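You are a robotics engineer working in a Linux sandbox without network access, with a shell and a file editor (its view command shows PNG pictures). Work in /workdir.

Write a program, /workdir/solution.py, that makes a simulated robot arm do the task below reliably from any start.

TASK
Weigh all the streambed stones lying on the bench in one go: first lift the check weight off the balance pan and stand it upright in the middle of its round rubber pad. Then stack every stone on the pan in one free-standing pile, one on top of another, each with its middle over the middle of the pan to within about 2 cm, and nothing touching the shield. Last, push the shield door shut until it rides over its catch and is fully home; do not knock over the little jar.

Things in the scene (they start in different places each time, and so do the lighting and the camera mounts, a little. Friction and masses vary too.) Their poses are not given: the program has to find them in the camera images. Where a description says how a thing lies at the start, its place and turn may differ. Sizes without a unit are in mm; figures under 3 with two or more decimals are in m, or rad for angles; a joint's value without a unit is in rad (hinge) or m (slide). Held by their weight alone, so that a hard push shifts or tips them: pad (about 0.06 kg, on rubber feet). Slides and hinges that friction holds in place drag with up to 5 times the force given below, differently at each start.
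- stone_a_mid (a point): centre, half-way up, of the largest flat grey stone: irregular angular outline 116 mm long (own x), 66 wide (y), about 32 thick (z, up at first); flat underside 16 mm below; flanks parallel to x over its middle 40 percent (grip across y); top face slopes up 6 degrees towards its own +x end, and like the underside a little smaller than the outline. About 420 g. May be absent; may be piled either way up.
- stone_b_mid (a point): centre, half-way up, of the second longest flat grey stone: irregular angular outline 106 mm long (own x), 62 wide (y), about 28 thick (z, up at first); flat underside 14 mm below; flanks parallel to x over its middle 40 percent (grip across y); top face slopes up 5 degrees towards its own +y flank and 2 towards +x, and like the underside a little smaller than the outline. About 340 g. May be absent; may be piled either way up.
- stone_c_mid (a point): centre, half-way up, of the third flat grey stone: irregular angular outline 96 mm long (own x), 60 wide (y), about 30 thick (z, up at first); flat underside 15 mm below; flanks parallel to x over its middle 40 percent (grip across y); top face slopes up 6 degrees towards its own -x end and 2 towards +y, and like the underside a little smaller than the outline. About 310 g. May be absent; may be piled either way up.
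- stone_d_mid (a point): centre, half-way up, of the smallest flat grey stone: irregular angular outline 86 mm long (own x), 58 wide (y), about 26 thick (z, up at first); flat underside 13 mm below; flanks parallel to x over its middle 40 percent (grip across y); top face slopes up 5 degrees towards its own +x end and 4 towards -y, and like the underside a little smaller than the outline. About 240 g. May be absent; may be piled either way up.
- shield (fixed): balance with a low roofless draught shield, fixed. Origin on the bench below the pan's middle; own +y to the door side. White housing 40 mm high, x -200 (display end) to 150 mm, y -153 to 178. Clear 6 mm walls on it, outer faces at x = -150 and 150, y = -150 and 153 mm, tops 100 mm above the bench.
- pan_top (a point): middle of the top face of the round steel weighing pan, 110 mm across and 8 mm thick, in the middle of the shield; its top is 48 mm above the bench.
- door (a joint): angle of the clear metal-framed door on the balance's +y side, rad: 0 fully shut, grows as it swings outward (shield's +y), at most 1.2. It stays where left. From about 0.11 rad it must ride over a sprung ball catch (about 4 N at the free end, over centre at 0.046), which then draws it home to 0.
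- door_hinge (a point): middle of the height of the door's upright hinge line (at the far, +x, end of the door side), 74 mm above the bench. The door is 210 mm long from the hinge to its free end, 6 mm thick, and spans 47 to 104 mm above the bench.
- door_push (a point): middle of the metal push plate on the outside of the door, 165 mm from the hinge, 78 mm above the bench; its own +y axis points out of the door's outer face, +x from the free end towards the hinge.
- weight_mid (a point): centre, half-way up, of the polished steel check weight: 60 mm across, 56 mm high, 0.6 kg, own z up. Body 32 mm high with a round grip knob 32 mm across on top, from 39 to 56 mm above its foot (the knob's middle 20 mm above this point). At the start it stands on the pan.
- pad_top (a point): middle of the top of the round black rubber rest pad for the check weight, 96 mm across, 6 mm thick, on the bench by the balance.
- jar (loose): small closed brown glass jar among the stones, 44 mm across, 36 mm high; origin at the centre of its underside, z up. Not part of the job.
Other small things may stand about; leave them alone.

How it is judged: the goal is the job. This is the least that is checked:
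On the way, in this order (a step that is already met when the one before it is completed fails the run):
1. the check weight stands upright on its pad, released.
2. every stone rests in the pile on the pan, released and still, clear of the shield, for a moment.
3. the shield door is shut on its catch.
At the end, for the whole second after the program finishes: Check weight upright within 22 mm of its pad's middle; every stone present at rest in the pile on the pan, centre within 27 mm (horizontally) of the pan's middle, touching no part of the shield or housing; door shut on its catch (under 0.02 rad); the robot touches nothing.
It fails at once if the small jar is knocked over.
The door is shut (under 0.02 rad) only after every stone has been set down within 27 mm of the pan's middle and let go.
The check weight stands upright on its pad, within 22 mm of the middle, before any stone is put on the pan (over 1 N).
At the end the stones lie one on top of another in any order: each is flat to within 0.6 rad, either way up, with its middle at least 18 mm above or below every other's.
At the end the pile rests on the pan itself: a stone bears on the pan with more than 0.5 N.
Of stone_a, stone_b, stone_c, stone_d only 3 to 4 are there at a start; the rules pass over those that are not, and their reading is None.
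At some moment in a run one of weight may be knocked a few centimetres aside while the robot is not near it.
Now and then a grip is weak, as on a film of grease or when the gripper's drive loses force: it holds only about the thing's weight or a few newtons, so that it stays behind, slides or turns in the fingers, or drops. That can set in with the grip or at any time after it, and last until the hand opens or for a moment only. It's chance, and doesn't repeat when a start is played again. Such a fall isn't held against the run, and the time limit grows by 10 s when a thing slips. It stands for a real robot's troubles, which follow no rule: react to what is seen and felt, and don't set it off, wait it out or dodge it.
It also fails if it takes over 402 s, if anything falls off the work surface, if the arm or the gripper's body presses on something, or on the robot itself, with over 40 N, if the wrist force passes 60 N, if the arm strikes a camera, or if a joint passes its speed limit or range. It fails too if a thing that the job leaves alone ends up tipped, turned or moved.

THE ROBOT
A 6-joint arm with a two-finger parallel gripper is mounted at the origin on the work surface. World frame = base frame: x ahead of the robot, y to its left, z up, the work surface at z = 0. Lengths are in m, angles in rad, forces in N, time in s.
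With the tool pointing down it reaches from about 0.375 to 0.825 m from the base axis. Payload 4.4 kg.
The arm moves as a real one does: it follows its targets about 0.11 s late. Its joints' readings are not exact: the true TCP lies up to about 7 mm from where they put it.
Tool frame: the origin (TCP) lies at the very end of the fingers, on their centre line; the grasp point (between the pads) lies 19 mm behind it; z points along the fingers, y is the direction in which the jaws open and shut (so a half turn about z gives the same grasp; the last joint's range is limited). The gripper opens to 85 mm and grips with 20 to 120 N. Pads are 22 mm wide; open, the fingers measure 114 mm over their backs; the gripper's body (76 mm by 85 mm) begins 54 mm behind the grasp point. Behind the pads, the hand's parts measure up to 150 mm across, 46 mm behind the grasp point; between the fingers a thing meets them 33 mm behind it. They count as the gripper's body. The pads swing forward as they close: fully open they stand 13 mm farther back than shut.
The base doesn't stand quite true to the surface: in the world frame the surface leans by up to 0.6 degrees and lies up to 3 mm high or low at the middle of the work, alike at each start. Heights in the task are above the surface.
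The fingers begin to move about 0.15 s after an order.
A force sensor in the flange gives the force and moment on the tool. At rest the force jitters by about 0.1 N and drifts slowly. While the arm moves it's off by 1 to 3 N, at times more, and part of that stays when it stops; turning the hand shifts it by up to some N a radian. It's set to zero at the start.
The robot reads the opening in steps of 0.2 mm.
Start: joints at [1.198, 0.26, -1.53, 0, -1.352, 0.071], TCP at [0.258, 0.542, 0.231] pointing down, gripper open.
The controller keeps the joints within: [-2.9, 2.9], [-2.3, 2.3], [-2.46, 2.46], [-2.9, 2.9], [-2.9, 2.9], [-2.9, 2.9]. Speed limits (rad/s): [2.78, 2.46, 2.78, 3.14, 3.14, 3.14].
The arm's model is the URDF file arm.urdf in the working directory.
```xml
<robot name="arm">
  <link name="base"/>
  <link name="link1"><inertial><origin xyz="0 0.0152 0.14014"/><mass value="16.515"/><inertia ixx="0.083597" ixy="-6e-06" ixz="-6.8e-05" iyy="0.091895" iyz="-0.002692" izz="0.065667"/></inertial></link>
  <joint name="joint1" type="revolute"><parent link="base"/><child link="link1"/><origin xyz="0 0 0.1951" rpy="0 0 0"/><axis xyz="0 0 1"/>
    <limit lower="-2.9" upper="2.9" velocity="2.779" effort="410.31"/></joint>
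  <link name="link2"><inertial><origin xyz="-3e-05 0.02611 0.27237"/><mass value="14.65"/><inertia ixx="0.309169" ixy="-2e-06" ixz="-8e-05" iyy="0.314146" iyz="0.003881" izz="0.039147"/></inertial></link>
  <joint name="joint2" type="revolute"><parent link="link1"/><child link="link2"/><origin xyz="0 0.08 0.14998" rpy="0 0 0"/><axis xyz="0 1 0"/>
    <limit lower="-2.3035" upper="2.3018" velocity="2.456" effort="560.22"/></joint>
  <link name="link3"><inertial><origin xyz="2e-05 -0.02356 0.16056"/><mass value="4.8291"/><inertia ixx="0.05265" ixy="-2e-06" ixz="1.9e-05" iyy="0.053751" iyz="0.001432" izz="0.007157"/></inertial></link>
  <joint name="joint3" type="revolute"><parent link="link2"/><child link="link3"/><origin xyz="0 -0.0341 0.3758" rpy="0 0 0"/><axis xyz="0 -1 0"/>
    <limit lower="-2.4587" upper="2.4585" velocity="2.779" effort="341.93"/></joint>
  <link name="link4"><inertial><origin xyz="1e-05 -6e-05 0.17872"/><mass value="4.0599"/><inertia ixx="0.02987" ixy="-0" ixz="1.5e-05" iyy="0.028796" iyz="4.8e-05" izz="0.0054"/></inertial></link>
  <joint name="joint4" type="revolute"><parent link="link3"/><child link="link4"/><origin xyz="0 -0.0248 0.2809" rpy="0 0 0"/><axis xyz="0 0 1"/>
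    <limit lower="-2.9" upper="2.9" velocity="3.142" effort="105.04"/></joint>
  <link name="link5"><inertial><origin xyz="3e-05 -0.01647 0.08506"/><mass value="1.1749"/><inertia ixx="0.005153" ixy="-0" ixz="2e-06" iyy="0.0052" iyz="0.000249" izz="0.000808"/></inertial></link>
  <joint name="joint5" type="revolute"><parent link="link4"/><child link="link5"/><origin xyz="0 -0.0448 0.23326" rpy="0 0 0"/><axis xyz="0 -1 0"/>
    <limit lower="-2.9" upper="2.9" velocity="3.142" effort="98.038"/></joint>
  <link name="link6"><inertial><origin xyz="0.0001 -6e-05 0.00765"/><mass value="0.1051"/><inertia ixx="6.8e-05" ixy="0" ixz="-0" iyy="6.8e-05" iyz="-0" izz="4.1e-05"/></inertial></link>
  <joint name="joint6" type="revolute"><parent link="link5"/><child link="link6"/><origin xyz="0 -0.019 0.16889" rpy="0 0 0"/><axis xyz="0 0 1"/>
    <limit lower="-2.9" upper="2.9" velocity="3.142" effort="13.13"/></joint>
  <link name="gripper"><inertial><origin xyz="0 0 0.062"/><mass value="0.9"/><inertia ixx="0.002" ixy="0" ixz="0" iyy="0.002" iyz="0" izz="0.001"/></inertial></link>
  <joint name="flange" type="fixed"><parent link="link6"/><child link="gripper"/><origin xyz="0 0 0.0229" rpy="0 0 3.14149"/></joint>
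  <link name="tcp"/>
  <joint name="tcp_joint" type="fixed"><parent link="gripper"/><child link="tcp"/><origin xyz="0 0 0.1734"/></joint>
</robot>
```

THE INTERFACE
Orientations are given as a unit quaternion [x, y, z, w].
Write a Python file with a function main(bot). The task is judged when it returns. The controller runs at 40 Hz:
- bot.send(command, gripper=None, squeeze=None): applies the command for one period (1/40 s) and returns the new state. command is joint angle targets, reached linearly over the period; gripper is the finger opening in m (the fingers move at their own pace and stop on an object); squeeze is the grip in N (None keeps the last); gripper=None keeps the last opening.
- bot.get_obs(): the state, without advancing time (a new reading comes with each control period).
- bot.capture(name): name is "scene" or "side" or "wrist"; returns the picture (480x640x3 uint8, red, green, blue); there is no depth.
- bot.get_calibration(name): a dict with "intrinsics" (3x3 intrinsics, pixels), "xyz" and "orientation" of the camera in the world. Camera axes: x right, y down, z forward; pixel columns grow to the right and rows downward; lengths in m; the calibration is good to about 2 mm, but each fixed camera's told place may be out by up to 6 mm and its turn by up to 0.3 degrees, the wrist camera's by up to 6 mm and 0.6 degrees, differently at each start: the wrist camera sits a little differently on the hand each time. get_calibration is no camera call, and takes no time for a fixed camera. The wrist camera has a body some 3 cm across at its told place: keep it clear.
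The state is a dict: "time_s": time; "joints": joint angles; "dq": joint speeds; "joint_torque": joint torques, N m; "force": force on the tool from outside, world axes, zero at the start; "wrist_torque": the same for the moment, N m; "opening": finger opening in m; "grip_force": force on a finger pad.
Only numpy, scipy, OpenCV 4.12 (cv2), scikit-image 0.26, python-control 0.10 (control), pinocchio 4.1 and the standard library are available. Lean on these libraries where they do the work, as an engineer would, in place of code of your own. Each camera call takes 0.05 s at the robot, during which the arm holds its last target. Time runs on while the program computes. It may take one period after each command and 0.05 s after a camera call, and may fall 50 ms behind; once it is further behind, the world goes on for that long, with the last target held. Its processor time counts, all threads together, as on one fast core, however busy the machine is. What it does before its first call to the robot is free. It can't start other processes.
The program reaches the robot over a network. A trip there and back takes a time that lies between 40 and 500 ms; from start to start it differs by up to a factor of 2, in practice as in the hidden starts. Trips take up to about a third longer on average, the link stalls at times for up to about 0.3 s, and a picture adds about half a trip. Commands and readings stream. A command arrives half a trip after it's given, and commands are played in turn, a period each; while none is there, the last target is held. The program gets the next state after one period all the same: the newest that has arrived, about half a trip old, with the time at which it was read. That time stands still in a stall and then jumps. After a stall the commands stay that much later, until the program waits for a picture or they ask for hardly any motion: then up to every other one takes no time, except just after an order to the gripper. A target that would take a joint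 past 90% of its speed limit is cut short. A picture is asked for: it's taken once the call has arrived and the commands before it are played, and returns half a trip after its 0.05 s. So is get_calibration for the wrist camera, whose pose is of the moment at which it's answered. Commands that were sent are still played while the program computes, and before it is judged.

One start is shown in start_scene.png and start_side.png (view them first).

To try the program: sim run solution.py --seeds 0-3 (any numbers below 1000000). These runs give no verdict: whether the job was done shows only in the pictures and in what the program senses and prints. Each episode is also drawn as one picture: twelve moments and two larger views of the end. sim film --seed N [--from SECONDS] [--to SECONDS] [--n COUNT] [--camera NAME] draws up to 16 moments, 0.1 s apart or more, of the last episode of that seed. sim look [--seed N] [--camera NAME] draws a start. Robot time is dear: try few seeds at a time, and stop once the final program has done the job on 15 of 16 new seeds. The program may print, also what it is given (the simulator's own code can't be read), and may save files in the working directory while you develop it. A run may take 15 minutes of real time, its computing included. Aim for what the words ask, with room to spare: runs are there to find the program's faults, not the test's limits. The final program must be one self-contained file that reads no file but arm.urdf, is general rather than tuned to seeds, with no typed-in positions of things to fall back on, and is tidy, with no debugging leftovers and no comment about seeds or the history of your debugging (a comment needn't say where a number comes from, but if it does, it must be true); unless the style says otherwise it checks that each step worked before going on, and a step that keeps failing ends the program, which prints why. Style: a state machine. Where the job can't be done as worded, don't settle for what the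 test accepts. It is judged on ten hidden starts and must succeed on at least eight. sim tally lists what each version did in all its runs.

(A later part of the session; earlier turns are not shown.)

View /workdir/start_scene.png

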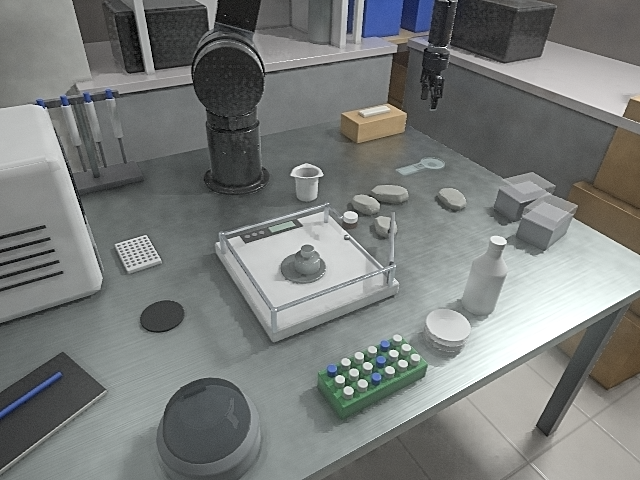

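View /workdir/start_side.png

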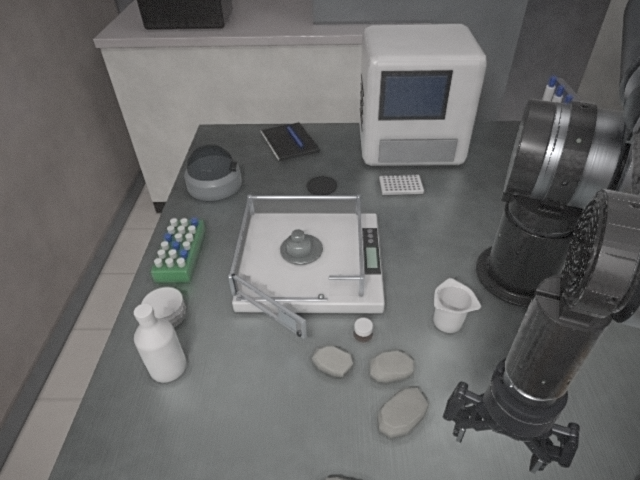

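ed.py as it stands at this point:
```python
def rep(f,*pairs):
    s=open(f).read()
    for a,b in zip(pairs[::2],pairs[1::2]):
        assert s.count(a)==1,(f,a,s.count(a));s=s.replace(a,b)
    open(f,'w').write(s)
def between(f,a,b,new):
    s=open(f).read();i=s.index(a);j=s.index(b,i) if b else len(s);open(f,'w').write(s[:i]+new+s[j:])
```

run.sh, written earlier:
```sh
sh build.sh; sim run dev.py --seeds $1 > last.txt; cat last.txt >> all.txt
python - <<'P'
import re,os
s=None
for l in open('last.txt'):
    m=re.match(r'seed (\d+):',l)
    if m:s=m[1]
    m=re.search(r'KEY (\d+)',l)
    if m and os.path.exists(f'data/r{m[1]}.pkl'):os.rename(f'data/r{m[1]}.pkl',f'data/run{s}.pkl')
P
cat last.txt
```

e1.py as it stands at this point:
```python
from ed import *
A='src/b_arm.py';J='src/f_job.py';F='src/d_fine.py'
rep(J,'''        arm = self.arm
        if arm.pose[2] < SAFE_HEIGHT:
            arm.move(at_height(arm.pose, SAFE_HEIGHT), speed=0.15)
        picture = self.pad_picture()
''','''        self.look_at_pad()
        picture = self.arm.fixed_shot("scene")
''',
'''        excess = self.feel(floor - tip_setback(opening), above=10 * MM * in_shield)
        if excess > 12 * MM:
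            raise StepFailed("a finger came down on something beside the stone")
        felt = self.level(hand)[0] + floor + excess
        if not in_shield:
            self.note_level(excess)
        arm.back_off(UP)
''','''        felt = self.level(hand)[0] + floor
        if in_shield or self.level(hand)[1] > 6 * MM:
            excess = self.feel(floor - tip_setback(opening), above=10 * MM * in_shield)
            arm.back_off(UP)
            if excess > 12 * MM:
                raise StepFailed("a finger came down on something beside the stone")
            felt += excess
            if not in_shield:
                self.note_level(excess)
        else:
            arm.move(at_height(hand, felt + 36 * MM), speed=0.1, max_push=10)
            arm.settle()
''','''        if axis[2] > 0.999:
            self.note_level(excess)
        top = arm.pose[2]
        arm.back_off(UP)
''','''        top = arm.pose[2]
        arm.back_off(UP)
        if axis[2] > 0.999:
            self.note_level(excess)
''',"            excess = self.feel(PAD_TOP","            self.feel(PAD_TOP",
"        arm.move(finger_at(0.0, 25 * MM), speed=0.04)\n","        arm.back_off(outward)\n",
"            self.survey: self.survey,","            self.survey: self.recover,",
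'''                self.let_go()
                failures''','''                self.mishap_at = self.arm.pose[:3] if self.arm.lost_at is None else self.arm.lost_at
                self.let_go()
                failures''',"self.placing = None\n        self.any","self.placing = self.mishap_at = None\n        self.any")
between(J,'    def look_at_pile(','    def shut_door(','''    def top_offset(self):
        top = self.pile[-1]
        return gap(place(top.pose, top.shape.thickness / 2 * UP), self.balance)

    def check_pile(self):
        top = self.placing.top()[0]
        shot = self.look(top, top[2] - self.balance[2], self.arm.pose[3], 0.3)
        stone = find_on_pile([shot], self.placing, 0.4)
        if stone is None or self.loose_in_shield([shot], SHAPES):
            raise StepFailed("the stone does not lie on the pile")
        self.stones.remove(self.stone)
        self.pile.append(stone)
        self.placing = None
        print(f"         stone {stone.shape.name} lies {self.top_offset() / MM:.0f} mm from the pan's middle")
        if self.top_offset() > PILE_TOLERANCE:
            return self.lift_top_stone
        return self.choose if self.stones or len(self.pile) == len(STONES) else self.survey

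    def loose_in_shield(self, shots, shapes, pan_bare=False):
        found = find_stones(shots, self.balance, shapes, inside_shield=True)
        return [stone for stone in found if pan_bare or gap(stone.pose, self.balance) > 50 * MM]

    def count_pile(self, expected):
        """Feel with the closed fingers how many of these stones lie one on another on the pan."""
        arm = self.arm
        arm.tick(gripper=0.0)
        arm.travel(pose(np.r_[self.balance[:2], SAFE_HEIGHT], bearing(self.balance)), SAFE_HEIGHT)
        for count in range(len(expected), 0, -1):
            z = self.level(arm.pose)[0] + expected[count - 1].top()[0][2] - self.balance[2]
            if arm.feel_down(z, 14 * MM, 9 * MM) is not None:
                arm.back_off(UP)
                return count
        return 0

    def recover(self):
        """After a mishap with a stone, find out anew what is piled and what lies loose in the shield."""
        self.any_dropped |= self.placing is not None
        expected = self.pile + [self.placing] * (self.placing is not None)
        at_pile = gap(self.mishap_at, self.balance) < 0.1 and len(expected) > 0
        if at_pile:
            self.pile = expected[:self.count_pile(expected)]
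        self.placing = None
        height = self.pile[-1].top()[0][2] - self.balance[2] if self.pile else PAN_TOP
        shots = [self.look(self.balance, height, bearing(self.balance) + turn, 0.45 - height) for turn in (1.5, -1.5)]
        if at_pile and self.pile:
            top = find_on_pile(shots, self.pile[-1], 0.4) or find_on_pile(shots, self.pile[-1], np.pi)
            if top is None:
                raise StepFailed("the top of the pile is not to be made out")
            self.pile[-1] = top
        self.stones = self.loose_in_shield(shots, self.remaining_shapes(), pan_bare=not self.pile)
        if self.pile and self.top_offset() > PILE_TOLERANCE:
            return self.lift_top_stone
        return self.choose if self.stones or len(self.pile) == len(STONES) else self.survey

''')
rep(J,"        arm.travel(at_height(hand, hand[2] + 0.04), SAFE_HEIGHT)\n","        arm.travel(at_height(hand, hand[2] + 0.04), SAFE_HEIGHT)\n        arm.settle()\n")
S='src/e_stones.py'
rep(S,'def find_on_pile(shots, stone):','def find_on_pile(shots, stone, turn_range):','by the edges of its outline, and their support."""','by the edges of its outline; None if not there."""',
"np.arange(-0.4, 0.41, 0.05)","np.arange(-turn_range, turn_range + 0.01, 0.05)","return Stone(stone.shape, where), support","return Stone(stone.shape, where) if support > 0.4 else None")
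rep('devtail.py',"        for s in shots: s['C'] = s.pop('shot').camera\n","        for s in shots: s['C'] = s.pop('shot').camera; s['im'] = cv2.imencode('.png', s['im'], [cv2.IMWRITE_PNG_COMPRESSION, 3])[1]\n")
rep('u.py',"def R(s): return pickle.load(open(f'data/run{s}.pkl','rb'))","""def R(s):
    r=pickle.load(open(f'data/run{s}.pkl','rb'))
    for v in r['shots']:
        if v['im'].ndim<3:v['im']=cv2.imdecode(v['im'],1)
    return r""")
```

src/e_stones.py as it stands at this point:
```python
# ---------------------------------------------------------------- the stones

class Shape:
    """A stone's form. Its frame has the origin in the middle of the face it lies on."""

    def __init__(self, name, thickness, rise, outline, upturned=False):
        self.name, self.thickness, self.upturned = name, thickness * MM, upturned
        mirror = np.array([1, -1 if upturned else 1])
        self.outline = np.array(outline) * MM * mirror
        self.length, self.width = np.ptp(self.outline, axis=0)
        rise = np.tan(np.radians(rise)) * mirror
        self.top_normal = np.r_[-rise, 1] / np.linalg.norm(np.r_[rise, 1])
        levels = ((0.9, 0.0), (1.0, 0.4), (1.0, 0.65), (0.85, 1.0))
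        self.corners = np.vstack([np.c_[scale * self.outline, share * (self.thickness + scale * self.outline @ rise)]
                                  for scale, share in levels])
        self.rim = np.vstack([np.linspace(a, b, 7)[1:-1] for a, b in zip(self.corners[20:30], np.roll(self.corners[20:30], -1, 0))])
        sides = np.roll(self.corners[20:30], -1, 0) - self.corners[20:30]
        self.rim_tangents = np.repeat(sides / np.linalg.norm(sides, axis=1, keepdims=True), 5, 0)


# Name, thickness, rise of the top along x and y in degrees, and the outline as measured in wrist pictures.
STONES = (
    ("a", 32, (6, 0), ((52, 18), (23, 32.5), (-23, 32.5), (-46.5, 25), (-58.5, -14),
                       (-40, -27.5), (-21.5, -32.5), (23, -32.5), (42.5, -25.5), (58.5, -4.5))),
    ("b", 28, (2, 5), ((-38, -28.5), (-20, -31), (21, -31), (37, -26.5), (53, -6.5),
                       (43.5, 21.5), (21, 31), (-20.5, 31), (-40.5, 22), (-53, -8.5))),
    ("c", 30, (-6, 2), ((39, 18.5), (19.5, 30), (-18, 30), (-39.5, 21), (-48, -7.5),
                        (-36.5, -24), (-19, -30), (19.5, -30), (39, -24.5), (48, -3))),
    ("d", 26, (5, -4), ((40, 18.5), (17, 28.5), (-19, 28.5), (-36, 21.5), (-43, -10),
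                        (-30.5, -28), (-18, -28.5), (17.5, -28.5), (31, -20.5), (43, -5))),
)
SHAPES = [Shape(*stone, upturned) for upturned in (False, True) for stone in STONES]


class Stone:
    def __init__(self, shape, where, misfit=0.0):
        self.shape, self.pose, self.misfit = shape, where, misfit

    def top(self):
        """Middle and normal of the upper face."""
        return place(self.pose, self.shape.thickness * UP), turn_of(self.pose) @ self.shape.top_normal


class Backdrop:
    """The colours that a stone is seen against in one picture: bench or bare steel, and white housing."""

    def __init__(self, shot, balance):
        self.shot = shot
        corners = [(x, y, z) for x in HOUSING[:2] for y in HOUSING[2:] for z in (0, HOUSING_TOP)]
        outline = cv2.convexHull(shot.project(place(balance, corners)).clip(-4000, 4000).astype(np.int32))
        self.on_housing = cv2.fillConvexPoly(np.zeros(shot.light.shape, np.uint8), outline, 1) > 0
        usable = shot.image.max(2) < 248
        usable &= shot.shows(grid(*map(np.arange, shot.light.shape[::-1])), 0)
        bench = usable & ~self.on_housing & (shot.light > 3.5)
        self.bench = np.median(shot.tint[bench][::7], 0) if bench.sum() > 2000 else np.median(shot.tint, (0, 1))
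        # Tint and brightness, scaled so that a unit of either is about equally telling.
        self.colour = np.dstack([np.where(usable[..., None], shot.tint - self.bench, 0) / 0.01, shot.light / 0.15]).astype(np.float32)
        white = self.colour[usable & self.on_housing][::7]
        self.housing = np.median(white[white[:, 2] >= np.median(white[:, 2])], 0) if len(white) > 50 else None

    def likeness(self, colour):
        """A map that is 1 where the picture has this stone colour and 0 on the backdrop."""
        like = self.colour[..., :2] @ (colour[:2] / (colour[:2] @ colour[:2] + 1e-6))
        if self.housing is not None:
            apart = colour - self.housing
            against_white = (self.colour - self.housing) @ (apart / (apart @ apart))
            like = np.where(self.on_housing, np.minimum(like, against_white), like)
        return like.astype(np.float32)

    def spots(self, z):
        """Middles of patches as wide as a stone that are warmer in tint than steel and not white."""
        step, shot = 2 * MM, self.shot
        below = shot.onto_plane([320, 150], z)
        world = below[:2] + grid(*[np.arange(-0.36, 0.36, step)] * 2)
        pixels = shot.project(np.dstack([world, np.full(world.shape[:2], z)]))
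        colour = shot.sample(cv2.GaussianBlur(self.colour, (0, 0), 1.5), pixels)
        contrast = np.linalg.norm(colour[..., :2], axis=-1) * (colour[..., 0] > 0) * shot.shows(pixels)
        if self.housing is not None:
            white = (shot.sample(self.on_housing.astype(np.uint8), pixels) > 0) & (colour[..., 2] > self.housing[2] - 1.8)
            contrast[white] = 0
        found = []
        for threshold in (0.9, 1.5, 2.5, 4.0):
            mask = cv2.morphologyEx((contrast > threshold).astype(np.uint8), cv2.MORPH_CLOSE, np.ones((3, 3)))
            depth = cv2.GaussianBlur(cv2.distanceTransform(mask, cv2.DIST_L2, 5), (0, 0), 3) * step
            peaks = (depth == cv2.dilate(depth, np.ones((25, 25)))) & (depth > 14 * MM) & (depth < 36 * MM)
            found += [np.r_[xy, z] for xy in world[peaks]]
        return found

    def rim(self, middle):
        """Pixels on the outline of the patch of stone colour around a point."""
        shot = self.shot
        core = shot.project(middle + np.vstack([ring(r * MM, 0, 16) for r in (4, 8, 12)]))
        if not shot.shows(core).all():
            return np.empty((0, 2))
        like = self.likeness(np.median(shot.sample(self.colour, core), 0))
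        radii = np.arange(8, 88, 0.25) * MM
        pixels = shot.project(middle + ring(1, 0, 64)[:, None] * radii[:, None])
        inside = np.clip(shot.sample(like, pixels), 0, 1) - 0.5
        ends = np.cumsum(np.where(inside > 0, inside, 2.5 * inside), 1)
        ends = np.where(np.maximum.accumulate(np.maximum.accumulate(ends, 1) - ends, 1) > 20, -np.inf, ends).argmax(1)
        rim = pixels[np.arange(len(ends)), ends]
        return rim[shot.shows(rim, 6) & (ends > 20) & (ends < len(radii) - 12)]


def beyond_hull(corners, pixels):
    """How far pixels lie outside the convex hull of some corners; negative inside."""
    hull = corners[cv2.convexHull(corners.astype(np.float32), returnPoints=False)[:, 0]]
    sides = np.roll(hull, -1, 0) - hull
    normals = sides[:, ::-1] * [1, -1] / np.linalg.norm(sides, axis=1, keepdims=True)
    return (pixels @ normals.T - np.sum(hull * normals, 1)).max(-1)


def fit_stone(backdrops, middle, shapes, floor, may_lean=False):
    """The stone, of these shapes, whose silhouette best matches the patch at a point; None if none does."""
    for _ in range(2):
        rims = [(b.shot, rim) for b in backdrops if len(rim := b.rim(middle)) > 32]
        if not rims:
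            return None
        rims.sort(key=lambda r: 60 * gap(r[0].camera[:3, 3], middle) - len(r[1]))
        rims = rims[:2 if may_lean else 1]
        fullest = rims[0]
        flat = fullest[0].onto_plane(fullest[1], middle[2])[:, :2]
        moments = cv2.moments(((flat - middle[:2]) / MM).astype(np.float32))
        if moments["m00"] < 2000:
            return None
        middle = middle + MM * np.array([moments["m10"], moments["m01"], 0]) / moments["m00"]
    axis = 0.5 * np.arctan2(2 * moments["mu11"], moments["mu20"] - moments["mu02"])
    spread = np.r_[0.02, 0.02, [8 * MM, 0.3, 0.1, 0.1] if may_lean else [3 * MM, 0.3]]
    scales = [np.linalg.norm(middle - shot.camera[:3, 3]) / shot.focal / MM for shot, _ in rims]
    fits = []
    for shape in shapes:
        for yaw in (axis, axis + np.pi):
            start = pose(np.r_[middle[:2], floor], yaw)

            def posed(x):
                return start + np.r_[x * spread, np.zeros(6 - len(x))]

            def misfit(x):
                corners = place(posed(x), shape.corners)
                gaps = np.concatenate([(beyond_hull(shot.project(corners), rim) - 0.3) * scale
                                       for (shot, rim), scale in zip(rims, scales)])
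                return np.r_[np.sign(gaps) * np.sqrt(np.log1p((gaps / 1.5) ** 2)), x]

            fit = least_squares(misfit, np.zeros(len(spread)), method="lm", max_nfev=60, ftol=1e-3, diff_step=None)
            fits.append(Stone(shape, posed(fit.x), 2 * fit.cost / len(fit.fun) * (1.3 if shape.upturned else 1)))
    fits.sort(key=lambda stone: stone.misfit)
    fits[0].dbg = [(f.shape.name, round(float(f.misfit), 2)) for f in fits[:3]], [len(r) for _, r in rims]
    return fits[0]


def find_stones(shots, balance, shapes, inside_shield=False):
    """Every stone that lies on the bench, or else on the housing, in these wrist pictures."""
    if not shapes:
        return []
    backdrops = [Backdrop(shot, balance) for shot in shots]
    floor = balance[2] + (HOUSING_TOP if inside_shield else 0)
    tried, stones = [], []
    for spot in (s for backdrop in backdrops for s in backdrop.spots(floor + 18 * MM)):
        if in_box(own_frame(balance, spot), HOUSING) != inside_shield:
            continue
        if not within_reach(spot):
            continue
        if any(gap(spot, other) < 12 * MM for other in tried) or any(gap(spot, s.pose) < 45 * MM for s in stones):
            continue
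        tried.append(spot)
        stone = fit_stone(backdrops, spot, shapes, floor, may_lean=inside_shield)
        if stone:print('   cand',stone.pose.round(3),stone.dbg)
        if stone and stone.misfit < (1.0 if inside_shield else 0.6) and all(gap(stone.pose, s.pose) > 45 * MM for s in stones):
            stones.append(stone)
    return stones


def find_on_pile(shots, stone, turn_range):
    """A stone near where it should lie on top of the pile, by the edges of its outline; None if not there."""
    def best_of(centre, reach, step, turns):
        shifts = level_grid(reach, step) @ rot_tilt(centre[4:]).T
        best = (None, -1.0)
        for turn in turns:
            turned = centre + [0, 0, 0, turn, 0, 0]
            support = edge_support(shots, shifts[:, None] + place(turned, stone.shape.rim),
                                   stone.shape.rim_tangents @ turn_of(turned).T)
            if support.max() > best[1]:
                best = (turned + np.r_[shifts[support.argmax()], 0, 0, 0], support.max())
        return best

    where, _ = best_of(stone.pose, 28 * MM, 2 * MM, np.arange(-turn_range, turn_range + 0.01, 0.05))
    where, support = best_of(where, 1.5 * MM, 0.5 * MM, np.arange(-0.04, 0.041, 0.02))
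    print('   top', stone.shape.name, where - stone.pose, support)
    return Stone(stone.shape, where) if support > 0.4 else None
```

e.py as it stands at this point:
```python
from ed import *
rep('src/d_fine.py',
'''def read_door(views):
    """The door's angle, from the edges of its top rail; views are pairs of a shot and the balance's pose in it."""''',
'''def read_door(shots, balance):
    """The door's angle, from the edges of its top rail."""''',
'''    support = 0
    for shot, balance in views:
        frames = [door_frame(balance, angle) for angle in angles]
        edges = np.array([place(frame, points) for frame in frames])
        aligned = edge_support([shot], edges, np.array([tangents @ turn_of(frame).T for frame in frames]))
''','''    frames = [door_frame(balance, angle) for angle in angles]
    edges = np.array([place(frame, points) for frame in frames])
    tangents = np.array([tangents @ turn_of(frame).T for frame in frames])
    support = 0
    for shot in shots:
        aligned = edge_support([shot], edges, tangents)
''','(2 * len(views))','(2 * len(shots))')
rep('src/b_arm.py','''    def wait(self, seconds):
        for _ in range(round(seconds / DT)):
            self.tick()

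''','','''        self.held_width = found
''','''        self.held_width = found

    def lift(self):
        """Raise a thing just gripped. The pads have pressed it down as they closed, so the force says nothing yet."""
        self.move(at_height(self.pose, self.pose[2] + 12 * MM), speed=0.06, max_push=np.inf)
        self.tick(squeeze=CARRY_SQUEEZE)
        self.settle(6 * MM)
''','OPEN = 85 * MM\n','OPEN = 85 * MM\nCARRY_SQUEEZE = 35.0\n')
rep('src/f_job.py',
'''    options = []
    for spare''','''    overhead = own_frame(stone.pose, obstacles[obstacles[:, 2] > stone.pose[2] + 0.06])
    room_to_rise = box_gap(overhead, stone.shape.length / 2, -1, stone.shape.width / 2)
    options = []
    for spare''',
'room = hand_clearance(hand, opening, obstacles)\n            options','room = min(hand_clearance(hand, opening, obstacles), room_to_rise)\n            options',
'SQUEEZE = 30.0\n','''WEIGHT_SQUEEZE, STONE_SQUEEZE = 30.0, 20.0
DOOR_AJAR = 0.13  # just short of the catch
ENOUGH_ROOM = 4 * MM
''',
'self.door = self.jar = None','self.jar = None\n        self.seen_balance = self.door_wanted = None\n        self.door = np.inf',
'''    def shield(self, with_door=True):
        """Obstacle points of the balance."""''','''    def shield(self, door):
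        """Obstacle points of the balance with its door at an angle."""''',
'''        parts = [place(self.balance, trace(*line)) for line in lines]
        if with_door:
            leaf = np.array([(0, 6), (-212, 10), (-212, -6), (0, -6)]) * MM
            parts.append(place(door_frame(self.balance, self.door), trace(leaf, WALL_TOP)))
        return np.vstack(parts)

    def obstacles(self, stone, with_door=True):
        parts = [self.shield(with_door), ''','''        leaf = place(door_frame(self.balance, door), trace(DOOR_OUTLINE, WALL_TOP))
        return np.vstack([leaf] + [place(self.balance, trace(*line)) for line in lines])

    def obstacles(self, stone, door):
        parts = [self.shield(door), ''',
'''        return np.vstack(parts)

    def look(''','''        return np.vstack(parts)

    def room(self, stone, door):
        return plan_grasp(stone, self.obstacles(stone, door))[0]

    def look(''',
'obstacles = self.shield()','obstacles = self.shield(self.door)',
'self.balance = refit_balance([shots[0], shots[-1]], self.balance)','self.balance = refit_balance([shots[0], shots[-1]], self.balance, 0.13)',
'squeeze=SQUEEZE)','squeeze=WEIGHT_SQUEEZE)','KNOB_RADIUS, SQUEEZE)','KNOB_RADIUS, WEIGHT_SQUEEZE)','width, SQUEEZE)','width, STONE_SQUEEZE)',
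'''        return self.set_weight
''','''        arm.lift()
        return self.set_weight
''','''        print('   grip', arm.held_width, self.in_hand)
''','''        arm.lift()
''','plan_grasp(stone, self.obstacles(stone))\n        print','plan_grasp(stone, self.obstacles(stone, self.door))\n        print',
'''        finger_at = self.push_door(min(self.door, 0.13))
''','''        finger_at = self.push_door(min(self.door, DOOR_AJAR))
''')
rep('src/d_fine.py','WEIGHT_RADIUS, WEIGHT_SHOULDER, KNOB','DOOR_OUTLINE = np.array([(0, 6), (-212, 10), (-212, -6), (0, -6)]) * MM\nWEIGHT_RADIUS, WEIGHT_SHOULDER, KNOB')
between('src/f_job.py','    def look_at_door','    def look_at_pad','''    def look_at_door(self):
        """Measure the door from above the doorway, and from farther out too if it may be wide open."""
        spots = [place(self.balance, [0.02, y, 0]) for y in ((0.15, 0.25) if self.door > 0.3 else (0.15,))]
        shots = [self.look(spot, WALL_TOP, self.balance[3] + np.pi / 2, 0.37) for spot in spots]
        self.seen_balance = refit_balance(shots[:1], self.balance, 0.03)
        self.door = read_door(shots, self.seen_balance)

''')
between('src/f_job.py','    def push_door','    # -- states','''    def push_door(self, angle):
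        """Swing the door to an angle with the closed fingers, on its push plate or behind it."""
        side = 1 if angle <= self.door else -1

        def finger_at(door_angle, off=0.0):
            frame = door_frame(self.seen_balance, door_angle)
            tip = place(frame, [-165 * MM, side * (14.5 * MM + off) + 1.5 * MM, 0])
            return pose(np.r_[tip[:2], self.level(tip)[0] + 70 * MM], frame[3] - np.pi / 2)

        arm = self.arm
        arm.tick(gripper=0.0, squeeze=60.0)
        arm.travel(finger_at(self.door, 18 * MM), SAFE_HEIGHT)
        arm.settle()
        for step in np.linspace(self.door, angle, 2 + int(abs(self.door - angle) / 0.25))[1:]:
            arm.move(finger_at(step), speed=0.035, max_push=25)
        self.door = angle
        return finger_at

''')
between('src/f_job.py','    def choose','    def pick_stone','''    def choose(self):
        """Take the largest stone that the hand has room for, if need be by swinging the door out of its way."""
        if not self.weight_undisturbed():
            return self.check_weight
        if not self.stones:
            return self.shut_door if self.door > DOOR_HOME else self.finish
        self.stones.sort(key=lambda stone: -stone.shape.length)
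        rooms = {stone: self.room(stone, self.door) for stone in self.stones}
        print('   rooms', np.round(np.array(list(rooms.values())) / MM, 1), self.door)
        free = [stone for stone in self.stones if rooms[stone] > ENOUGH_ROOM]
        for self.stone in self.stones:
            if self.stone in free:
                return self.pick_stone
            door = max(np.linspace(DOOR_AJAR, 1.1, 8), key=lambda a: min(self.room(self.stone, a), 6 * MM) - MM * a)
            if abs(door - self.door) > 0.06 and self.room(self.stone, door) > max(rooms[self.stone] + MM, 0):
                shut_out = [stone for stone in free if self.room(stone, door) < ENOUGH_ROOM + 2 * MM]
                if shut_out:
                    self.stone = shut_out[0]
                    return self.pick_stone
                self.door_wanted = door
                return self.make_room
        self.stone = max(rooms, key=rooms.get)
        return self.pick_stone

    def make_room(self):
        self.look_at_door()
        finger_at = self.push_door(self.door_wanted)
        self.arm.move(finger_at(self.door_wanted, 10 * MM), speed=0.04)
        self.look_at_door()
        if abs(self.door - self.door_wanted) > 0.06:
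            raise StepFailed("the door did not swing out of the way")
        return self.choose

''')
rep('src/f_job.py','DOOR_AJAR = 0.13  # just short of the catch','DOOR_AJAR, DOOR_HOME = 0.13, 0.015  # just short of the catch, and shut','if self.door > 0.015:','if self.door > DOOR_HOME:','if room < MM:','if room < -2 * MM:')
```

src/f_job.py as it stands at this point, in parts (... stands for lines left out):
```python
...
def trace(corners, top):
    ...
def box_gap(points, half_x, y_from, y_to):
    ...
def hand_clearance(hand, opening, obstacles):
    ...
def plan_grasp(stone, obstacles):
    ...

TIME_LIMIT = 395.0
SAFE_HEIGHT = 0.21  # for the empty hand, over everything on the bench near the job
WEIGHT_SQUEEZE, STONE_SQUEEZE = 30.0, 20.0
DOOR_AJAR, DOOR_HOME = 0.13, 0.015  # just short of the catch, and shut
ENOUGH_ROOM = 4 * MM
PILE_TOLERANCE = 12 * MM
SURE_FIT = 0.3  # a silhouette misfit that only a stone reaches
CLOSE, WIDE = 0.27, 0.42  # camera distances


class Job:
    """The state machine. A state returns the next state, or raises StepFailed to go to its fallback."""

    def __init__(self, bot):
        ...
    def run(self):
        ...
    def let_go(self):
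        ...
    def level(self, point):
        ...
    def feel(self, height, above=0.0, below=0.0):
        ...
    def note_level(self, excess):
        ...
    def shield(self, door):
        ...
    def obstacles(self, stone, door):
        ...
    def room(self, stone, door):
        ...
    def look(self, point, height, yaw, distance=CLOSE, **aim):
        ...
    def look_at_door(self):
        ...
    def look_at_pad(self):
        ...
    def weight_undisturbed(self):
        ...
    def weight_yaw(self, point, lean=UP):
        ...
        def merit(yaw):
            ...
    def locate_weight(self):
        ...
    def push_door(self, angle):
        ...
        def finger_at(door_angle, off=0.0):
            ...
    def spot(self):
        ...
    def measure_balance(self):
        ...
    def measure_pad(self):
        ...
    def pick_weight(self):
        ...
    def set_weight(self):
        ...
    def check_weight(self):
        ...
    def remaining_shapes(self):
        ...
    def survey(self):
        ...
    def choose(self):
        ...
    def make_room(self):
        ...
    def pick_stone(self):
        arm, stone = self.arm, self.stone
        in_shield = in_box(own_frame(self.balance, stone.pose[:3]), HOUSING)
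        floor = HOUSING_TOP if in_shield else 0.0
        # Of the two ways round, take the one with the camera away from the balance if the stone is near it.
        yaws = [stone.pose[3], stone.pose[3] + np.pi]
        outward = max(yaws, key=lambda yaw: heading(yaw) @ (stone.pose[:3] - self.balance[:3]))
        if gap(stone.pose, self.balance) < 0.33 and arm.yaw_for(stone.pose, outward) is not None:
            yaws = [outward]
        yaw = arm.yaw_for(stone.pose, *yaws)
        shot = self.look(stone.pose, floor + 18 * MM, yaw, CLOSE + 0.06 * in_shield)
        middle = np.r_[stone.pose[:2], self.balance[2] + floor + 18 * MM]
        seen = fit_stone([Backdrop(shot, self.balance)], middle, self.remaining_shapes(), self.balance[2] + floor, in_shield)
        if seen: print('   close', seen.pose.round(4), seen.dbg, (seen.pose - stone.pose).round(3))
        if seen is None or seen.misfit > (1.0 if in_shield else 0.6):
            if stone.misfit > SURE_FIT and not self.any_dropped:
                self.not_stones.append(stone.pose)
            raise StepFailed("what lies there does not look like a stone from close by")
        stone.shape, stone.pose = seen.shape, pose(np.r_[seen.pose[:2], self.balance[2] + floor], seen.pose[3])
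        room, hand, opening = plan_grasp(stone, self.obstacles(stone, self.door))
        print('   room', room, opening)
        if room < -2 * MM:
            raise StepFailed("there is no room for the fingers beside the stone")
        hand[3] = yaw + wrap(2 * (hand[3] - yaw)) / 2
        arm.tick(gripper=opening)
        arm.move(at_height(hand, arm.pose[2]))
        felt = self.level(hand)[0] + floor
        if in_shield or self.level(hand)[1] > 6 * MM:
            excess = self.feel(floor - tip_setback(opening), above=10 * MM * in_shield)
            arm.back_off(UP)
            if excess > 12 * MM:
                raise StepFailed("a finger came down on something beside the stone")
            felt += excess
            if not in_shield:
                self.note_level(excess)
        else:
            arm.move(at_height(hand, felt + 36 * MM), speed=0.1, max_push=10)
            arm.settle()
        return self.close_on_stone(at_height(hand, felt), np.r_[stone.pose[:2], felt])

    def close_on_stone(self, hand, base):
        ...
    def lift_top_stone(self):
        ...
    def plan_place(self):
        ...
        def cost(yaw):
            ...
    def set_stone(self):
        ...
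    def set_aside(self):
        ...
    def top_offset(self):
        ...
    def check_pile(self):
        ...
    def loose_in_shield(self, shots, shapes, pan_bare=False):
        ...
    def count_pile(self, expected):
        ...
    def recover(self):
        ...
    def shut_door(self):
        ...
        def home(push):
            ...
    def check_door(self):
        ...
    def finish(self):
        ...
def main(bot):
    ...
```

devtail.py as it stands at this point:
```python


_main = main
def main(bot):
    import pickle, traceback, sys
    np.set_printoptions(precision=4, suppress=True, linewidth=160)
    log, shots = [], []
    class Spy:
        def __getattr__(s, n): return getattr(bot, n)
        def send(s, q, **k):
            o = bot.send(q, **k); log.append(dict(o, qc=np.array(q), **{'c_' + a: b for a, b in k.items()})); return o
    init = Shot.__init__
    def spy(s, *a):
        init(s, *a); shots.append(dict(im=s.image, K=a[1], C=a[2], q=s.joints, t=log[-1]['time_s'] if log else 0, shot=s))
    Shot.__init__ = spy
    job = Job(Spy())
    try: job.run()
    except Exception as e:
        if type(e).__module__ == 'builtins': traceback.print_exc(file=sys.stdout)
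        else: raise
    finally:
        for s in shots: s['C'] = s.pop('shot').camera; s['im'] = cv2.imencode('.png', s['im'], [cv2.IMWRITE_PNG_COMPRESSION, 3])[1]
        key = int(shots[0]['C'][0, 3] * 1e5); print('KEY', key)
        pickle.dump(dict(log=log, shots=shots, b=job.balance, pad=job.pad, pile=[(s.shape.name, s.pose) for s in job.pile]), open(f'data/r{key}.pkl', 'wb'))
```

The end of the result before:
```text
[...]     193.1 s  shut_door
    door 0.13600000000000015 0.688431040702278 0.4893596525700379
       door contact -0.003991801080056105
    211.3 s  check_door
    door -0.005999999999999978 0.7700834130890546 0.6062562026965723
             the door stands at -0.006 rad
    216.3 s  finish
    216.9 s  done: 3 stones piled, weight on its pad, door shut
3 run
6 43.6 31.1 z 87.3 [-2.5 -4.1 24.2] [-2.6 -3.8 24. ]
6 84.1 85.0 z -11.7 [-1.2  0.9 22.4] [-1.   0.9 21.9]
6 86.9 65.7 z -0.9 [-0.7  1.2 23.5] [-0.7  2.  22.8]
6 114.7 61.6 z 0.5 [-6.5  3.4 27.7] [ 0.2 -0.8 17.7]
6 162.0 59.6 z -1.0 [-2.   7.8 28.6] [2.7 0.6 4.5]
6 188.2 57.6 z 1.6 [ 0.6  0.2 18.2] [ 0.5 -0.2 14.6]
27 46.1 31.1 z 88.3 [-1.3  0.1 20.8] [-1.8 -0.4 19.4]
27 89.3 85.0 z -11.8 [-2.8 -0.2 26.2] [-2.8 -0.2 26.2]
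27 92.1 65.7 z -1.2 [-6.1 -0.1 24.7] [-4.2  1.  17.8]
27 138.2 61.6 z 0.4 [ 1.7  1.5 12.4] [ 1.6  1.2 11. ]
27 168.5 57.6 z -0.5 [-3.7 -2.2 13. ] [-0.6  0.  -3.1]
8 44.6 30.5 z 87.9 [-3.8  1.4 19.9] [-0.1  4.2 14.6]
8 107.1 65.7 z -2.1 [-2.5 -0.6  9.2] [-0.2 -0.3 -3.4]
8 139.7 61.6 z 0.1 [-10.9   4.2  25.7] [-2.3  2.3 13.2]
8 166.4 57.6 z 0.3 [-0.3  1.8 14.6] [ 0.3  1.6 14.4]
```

```bash
cd /workdir && cat > e.py <<'E'
from ed import *
rep('src/e_stones.py',
'''            fits.append(Stone(shape, posed(fit.x), 2 * fit.cost / len(fit.fun) * (1.3 if shape.upturned else 1)))''',
'''            doubt = (1.3 if shape.upturned else 1) * (1 if may_lean else RAYS / len(fullest[1]))
            fits.append(Stone(shape, posed(fit.x), doubt * 2 * fit.cost / len(fit.fun)))''',
'ring(1, 0, 64)','ring(1, 0, RAYS)','rim := b.rim(middle)) > 32','rim := b.rim(middle)) > RAYS / 2',
'(1.0 if inside_shield else 0.6)','(1.0 if inside_shield else FAIR_FIT)',
'for stone in STONES]\n','for stone in STONES]\nRAYS = 64  # points on a whole silhouette\nSURE_FIT, FAIR_FIT = 0.35, 0.8  # silhouette misfits: one that only a stone reaches, and one worth a closer look\n')
rep('src/f_job.py','SURE_FIT = 0.3  # a silhouette misfit that only a stone reaches\n','','(1.0 if in_shield else 0.6)','(1.0 if in_shield else FAIR_FIT)')
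rep('devtail.py','''            o = bot.send(q, **k);''','''            k = inject(k)
            o = bot.send(q, **k);''',
'''    class Spy:''','''    import os
    plan = eval(open('inject.txt').read()) if os.path.exists('inject.txt') else []
    busy = [0]
    job = None
    def inject(k):
        if busy[0]:
            busy[0] -= 1
            if busy[0] == 0: return dict(gripper=0.0)
        elif job and plan and job.arm.held_width and job.arm.lost_at is None:
            a = job.arm; p = forward(a.joints)[:3, 3]
            env = dict(n=len(job.pile), w=a.held_width < .04, r=gap(p, job.balance), z=p[2], rp=gap(p, job.pad), t=a.time, own=own_frame(job.balance, p))
            if eval(plan[0], env):
                print('INJECT', plan.pop(0), env['own'], a.time); busy[0] = 8
                return dict(gripper=min(a.held_width + .008, OPEN))
        return k
    class Spy:''')
E
python e.py && echo "['w and rp<.14 and z>.13', 'not w and n==0 and r<.003 and z<.11', 'not w and n==1 and r<.11']" > inject.txt && sh run.sh 40,41
```

```text
undefined set() unused {None}
seed 40: ran (140.47 s, 4.21 s of it while the program computed)
  peaks (forces smoothed over 0.04 s; joint_speed as a share of its limit): {'wrist_N': 47.22, 'joint_speed': 0.68}
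  printed:
      0.0 s  spot
      0.0 s  measure_balance
       pan 0.8   pan 0.68   pan 0.72   pan 0.74   pan 0.8calib [ 3.8071 -1.1274 -0.0887  0.3511  1.5443  0.2792 -3.9644 -3.6389] [0.1129 0.4783 0.602  0.5647 0.0786]
    door 0.5600000000000005 0.7861362969338517 0.37947157336437576
     23.9 s  measure_pad
       pad [ 0.3737 -0.3747 -0.0063] 0.9281617052561172 0.3
     28.7 s  pick_weight
    weight [ 0.545  -0.0241] 0.5793387279542177 0.3001986562988363
    weight [ 0.5435 -0.0266] 0.5896488538870308 0.32113669672131245
       felt -1.3 level 0.0 [ 0.5 -0.7  0. ]
     49.5 s  set_weight
     50.2 s  set_weight failed: the load left the fingers
     51.1 s  pick_weight
    weight [ 0.5431 -0.0313] 0.6222483802977129 0.316444215341471
    weight [ 0.5426 -0.0308] 0.5769624021019779 0.3019142667136061
       felt -0.0 level -1.3 [ 0.2 -0.4  0.5]
     68.0 s  set_weight
    INJECT w and rp<.14 and z>.13 [-0.1363 -0.2129  0.1748] 69.9167
     70.8 s  set_weight failed: the load left the fingers
     71.6 s  pick_weight
    weight [ 0.4286 -0.2677] 0.29887122091077223 0.2212426115732184
    weight [ 0.4276 -0.2422] 0.28661226793756855 0.24609227974472428
    weight [ 0.4281 -0.2472] 0.3288351820231865 0.3159663813191004
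    weight [ 0.4316 -0.2377] 0.34618174248985617 0.29798780775278627
    weight [ 0.5232 -0.0278] 0.21195480160601085 0.20338729547762693
    weight [ 0.5267 -0.0278] 0.20706456920298372 0.18827830435626006
       felt None level -1.3 [ 0.1 -0.2  0.2]
     96.5 s  pick_weight failed: the hand felt nothing where it should have touched
     98.0 s  pick_weight
    weight [ 0.5277 -0.0273] 0.208591159255279 0.17680713392350633
    weight [ 0.5287 -0.0278] 0.21443947693782014 0.20011589116768635
       felt None level -1.3 [ 0.7 -0.2 -0. ]
    110.1 s  pick_weight failed: the hand felt nothing where it should have touched
    111.6 s  pick_weight
    weight [ 0.5287 -0.0193] 0.21131902913349582 0.18149447546426703
    weight [ 0.5297 -0.0238] 0.2060748344437443 0.18494517963676216
       felt None level -1.3 [ 0.3 -0.4  0.1]
    122.9 s  pick_weight failed: the hand felt nothing where it should have touched
    124.4 s  pick_weight
    weight [ 0.5282 -0.0263] 0.20380706659298964 0.18884483805227667
    weight [ 0.5282 -0.0278] 0.20664979591972577 0.1963482088523852
       felt None level -1.3 [ 0.8 -0.7 -0.1]
    136.6 s  pick_weight failed: the hand felt nothing where it should have touched
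    stopped: pick_weight keeps failing: the hand felt nothing where it should have touched
seed 41: ran (139.32 s, 10.16 s of it while the program computed)
  peaks (forces smoothed over 0.04 s; joint_speed as a share of its limit): {'wrist_N': 21.23, 'joint_speed': 0.68}
  printed:
      0.0 s  spot
      0.0 s  measure_balance
       pan 0.78   pan 0.72   pan 0.72   pan 0.74   pan 0.78calib [ 1.4186  2.3015  0.5061  4.6089 -9.3724 -0.8724 -2.939  -2.5052] [0.9753 2.4176 1.326  0.7743 0.3035]
    door 0.4340000000000004 0.9087877494885945 0.4703437951660802
     24.8 s  measure_pad
       pad [ 0.5046 -0.3806  0.0031] 0.9209936303389435 0.3
     28.8 s  pick_weight
    weight [ 0.5206 -0.161 ] 0.5636889480931863 0.3030935762233507
    weight [ 0.5211 -0.1615] 0.5933861570660688 0.2824020963514453
       felt -2.2 level 0.0 [0.5 0.1 0.2]
     48.2 s  set_weight
    INJECT w and rp<.14 and z>.13 [-0.0132 -0.086   0.1642] 49.5583
     50.3 s  set_weight failed: the load left the fingers
     51.2 s  pick_weight
    weight [ 0.4454 -0.3551] 0.22552926029059714 0.20288924458782662
    weight [ 0.4384 -0.3571] 0.20211381485494673 0.17489448439294403
    weight [ 0.4909 -0.2601] 0.3199047454772476 0.28572406681980894
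    weight [ 0.4914 -0.2726] 0.24964819262728344 0.21292033999990606
    weight [ 0.5047 -0.2348] 0.29691228512523504 0.2875042406920901
    weight [ 0.4962 -0.2578] 0.25375209921938996 0.23013280198018243
    weight [ 0.4841 -0.2591] 0.380760815374593 0.3032531612778
    weight [ 0.5056 -0.2711] 0.28563814729131287 0.2441063684609377
     72.7 s  pick_weight failed: the check weight is nowhere to be seen standing upright
     73.3 s  pick_weight
    weight [ 0.5219 -0.3476] 0.19835831999626652 0.19495141749830827
    weight [ 0.4924 -0.2606] 0.3094790915252595 0.2940576465887363
    weight [ 0.5059 -0.2716] 0.2582326576652222 0.21745930429087257
    weight [ 0.4952 -0.2393] 0.2970250877589134 0.2850551875971969
    weight [ 0.4912 -0.2638] 0.25099401795825327 0.23727971359286984
    weight [ 0.4836 -0.2591] 0.4043535701687304 0.30917397561996696
    weight [ 0.5056 -0.2716] 0.28002690702025684 0.22694407350207868
     92.9 s  pick_weight failed: the check weight is nowhere to be seen standing upright
     93.5 s  pick_weight
    weight [ 0.5269 -0.4026] 0.19768789592688363 0.18232058298211606
    weight [ 0.4909 -0.2616] 0.3173214808798021 0.27752032774449714
    weight [ 0.5054 -0.2716] 0.24890153032596826 0.22830053280957152
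    weight [ 0.5002 -0.2403] 0.3141884018282876 0.2828406717944727
    weight [ 0.4877 -0.2503] 0.25101476165858094 0.23308015852015046
    weight [ 0.4846 -0.2576] 0.4018493768275273 0.3060223278842564
    weight [ 0.5056 -0.2711] 0.2545190250203054 0.21465876124008068
    113.0 s  pick_weight failed: the check weight is nowhere to be seen standing upright
    113.6 s  pick_weight
    weight [ 0.4469 -0.3541] 0.21062010986207105 0.193642080414338
    weight [ 0.4354 -0.3556] 0.20716974315817774 0.16015096646615407
    weight [ 0.4919 -0.2611] 0.326237258819347 0.2658189103450614
    weight [ 0.5054 -0.2711] 0.2734196460558208 0.2179569071408947
    weight [ 0.4957 -0.2393] 0.30670922996488537 0.2974605191338178
    weight [ 0.4912 -0.2638] 0.2460233119555632 0.21997101712024417
    weight [ 0.4836 -0.2586] 0.4127276718504351 0.3121559898192967
    weight [ 0.5051 -0.2716] 0.25701908618458597 0.23462077951401428
    135.8 s  pick_weight failed: the check weight is nowhere to be seen standing upright
    stopped: pick_weight keeps failing: the check weight is nowhere to be seen standing upright
2 run
```

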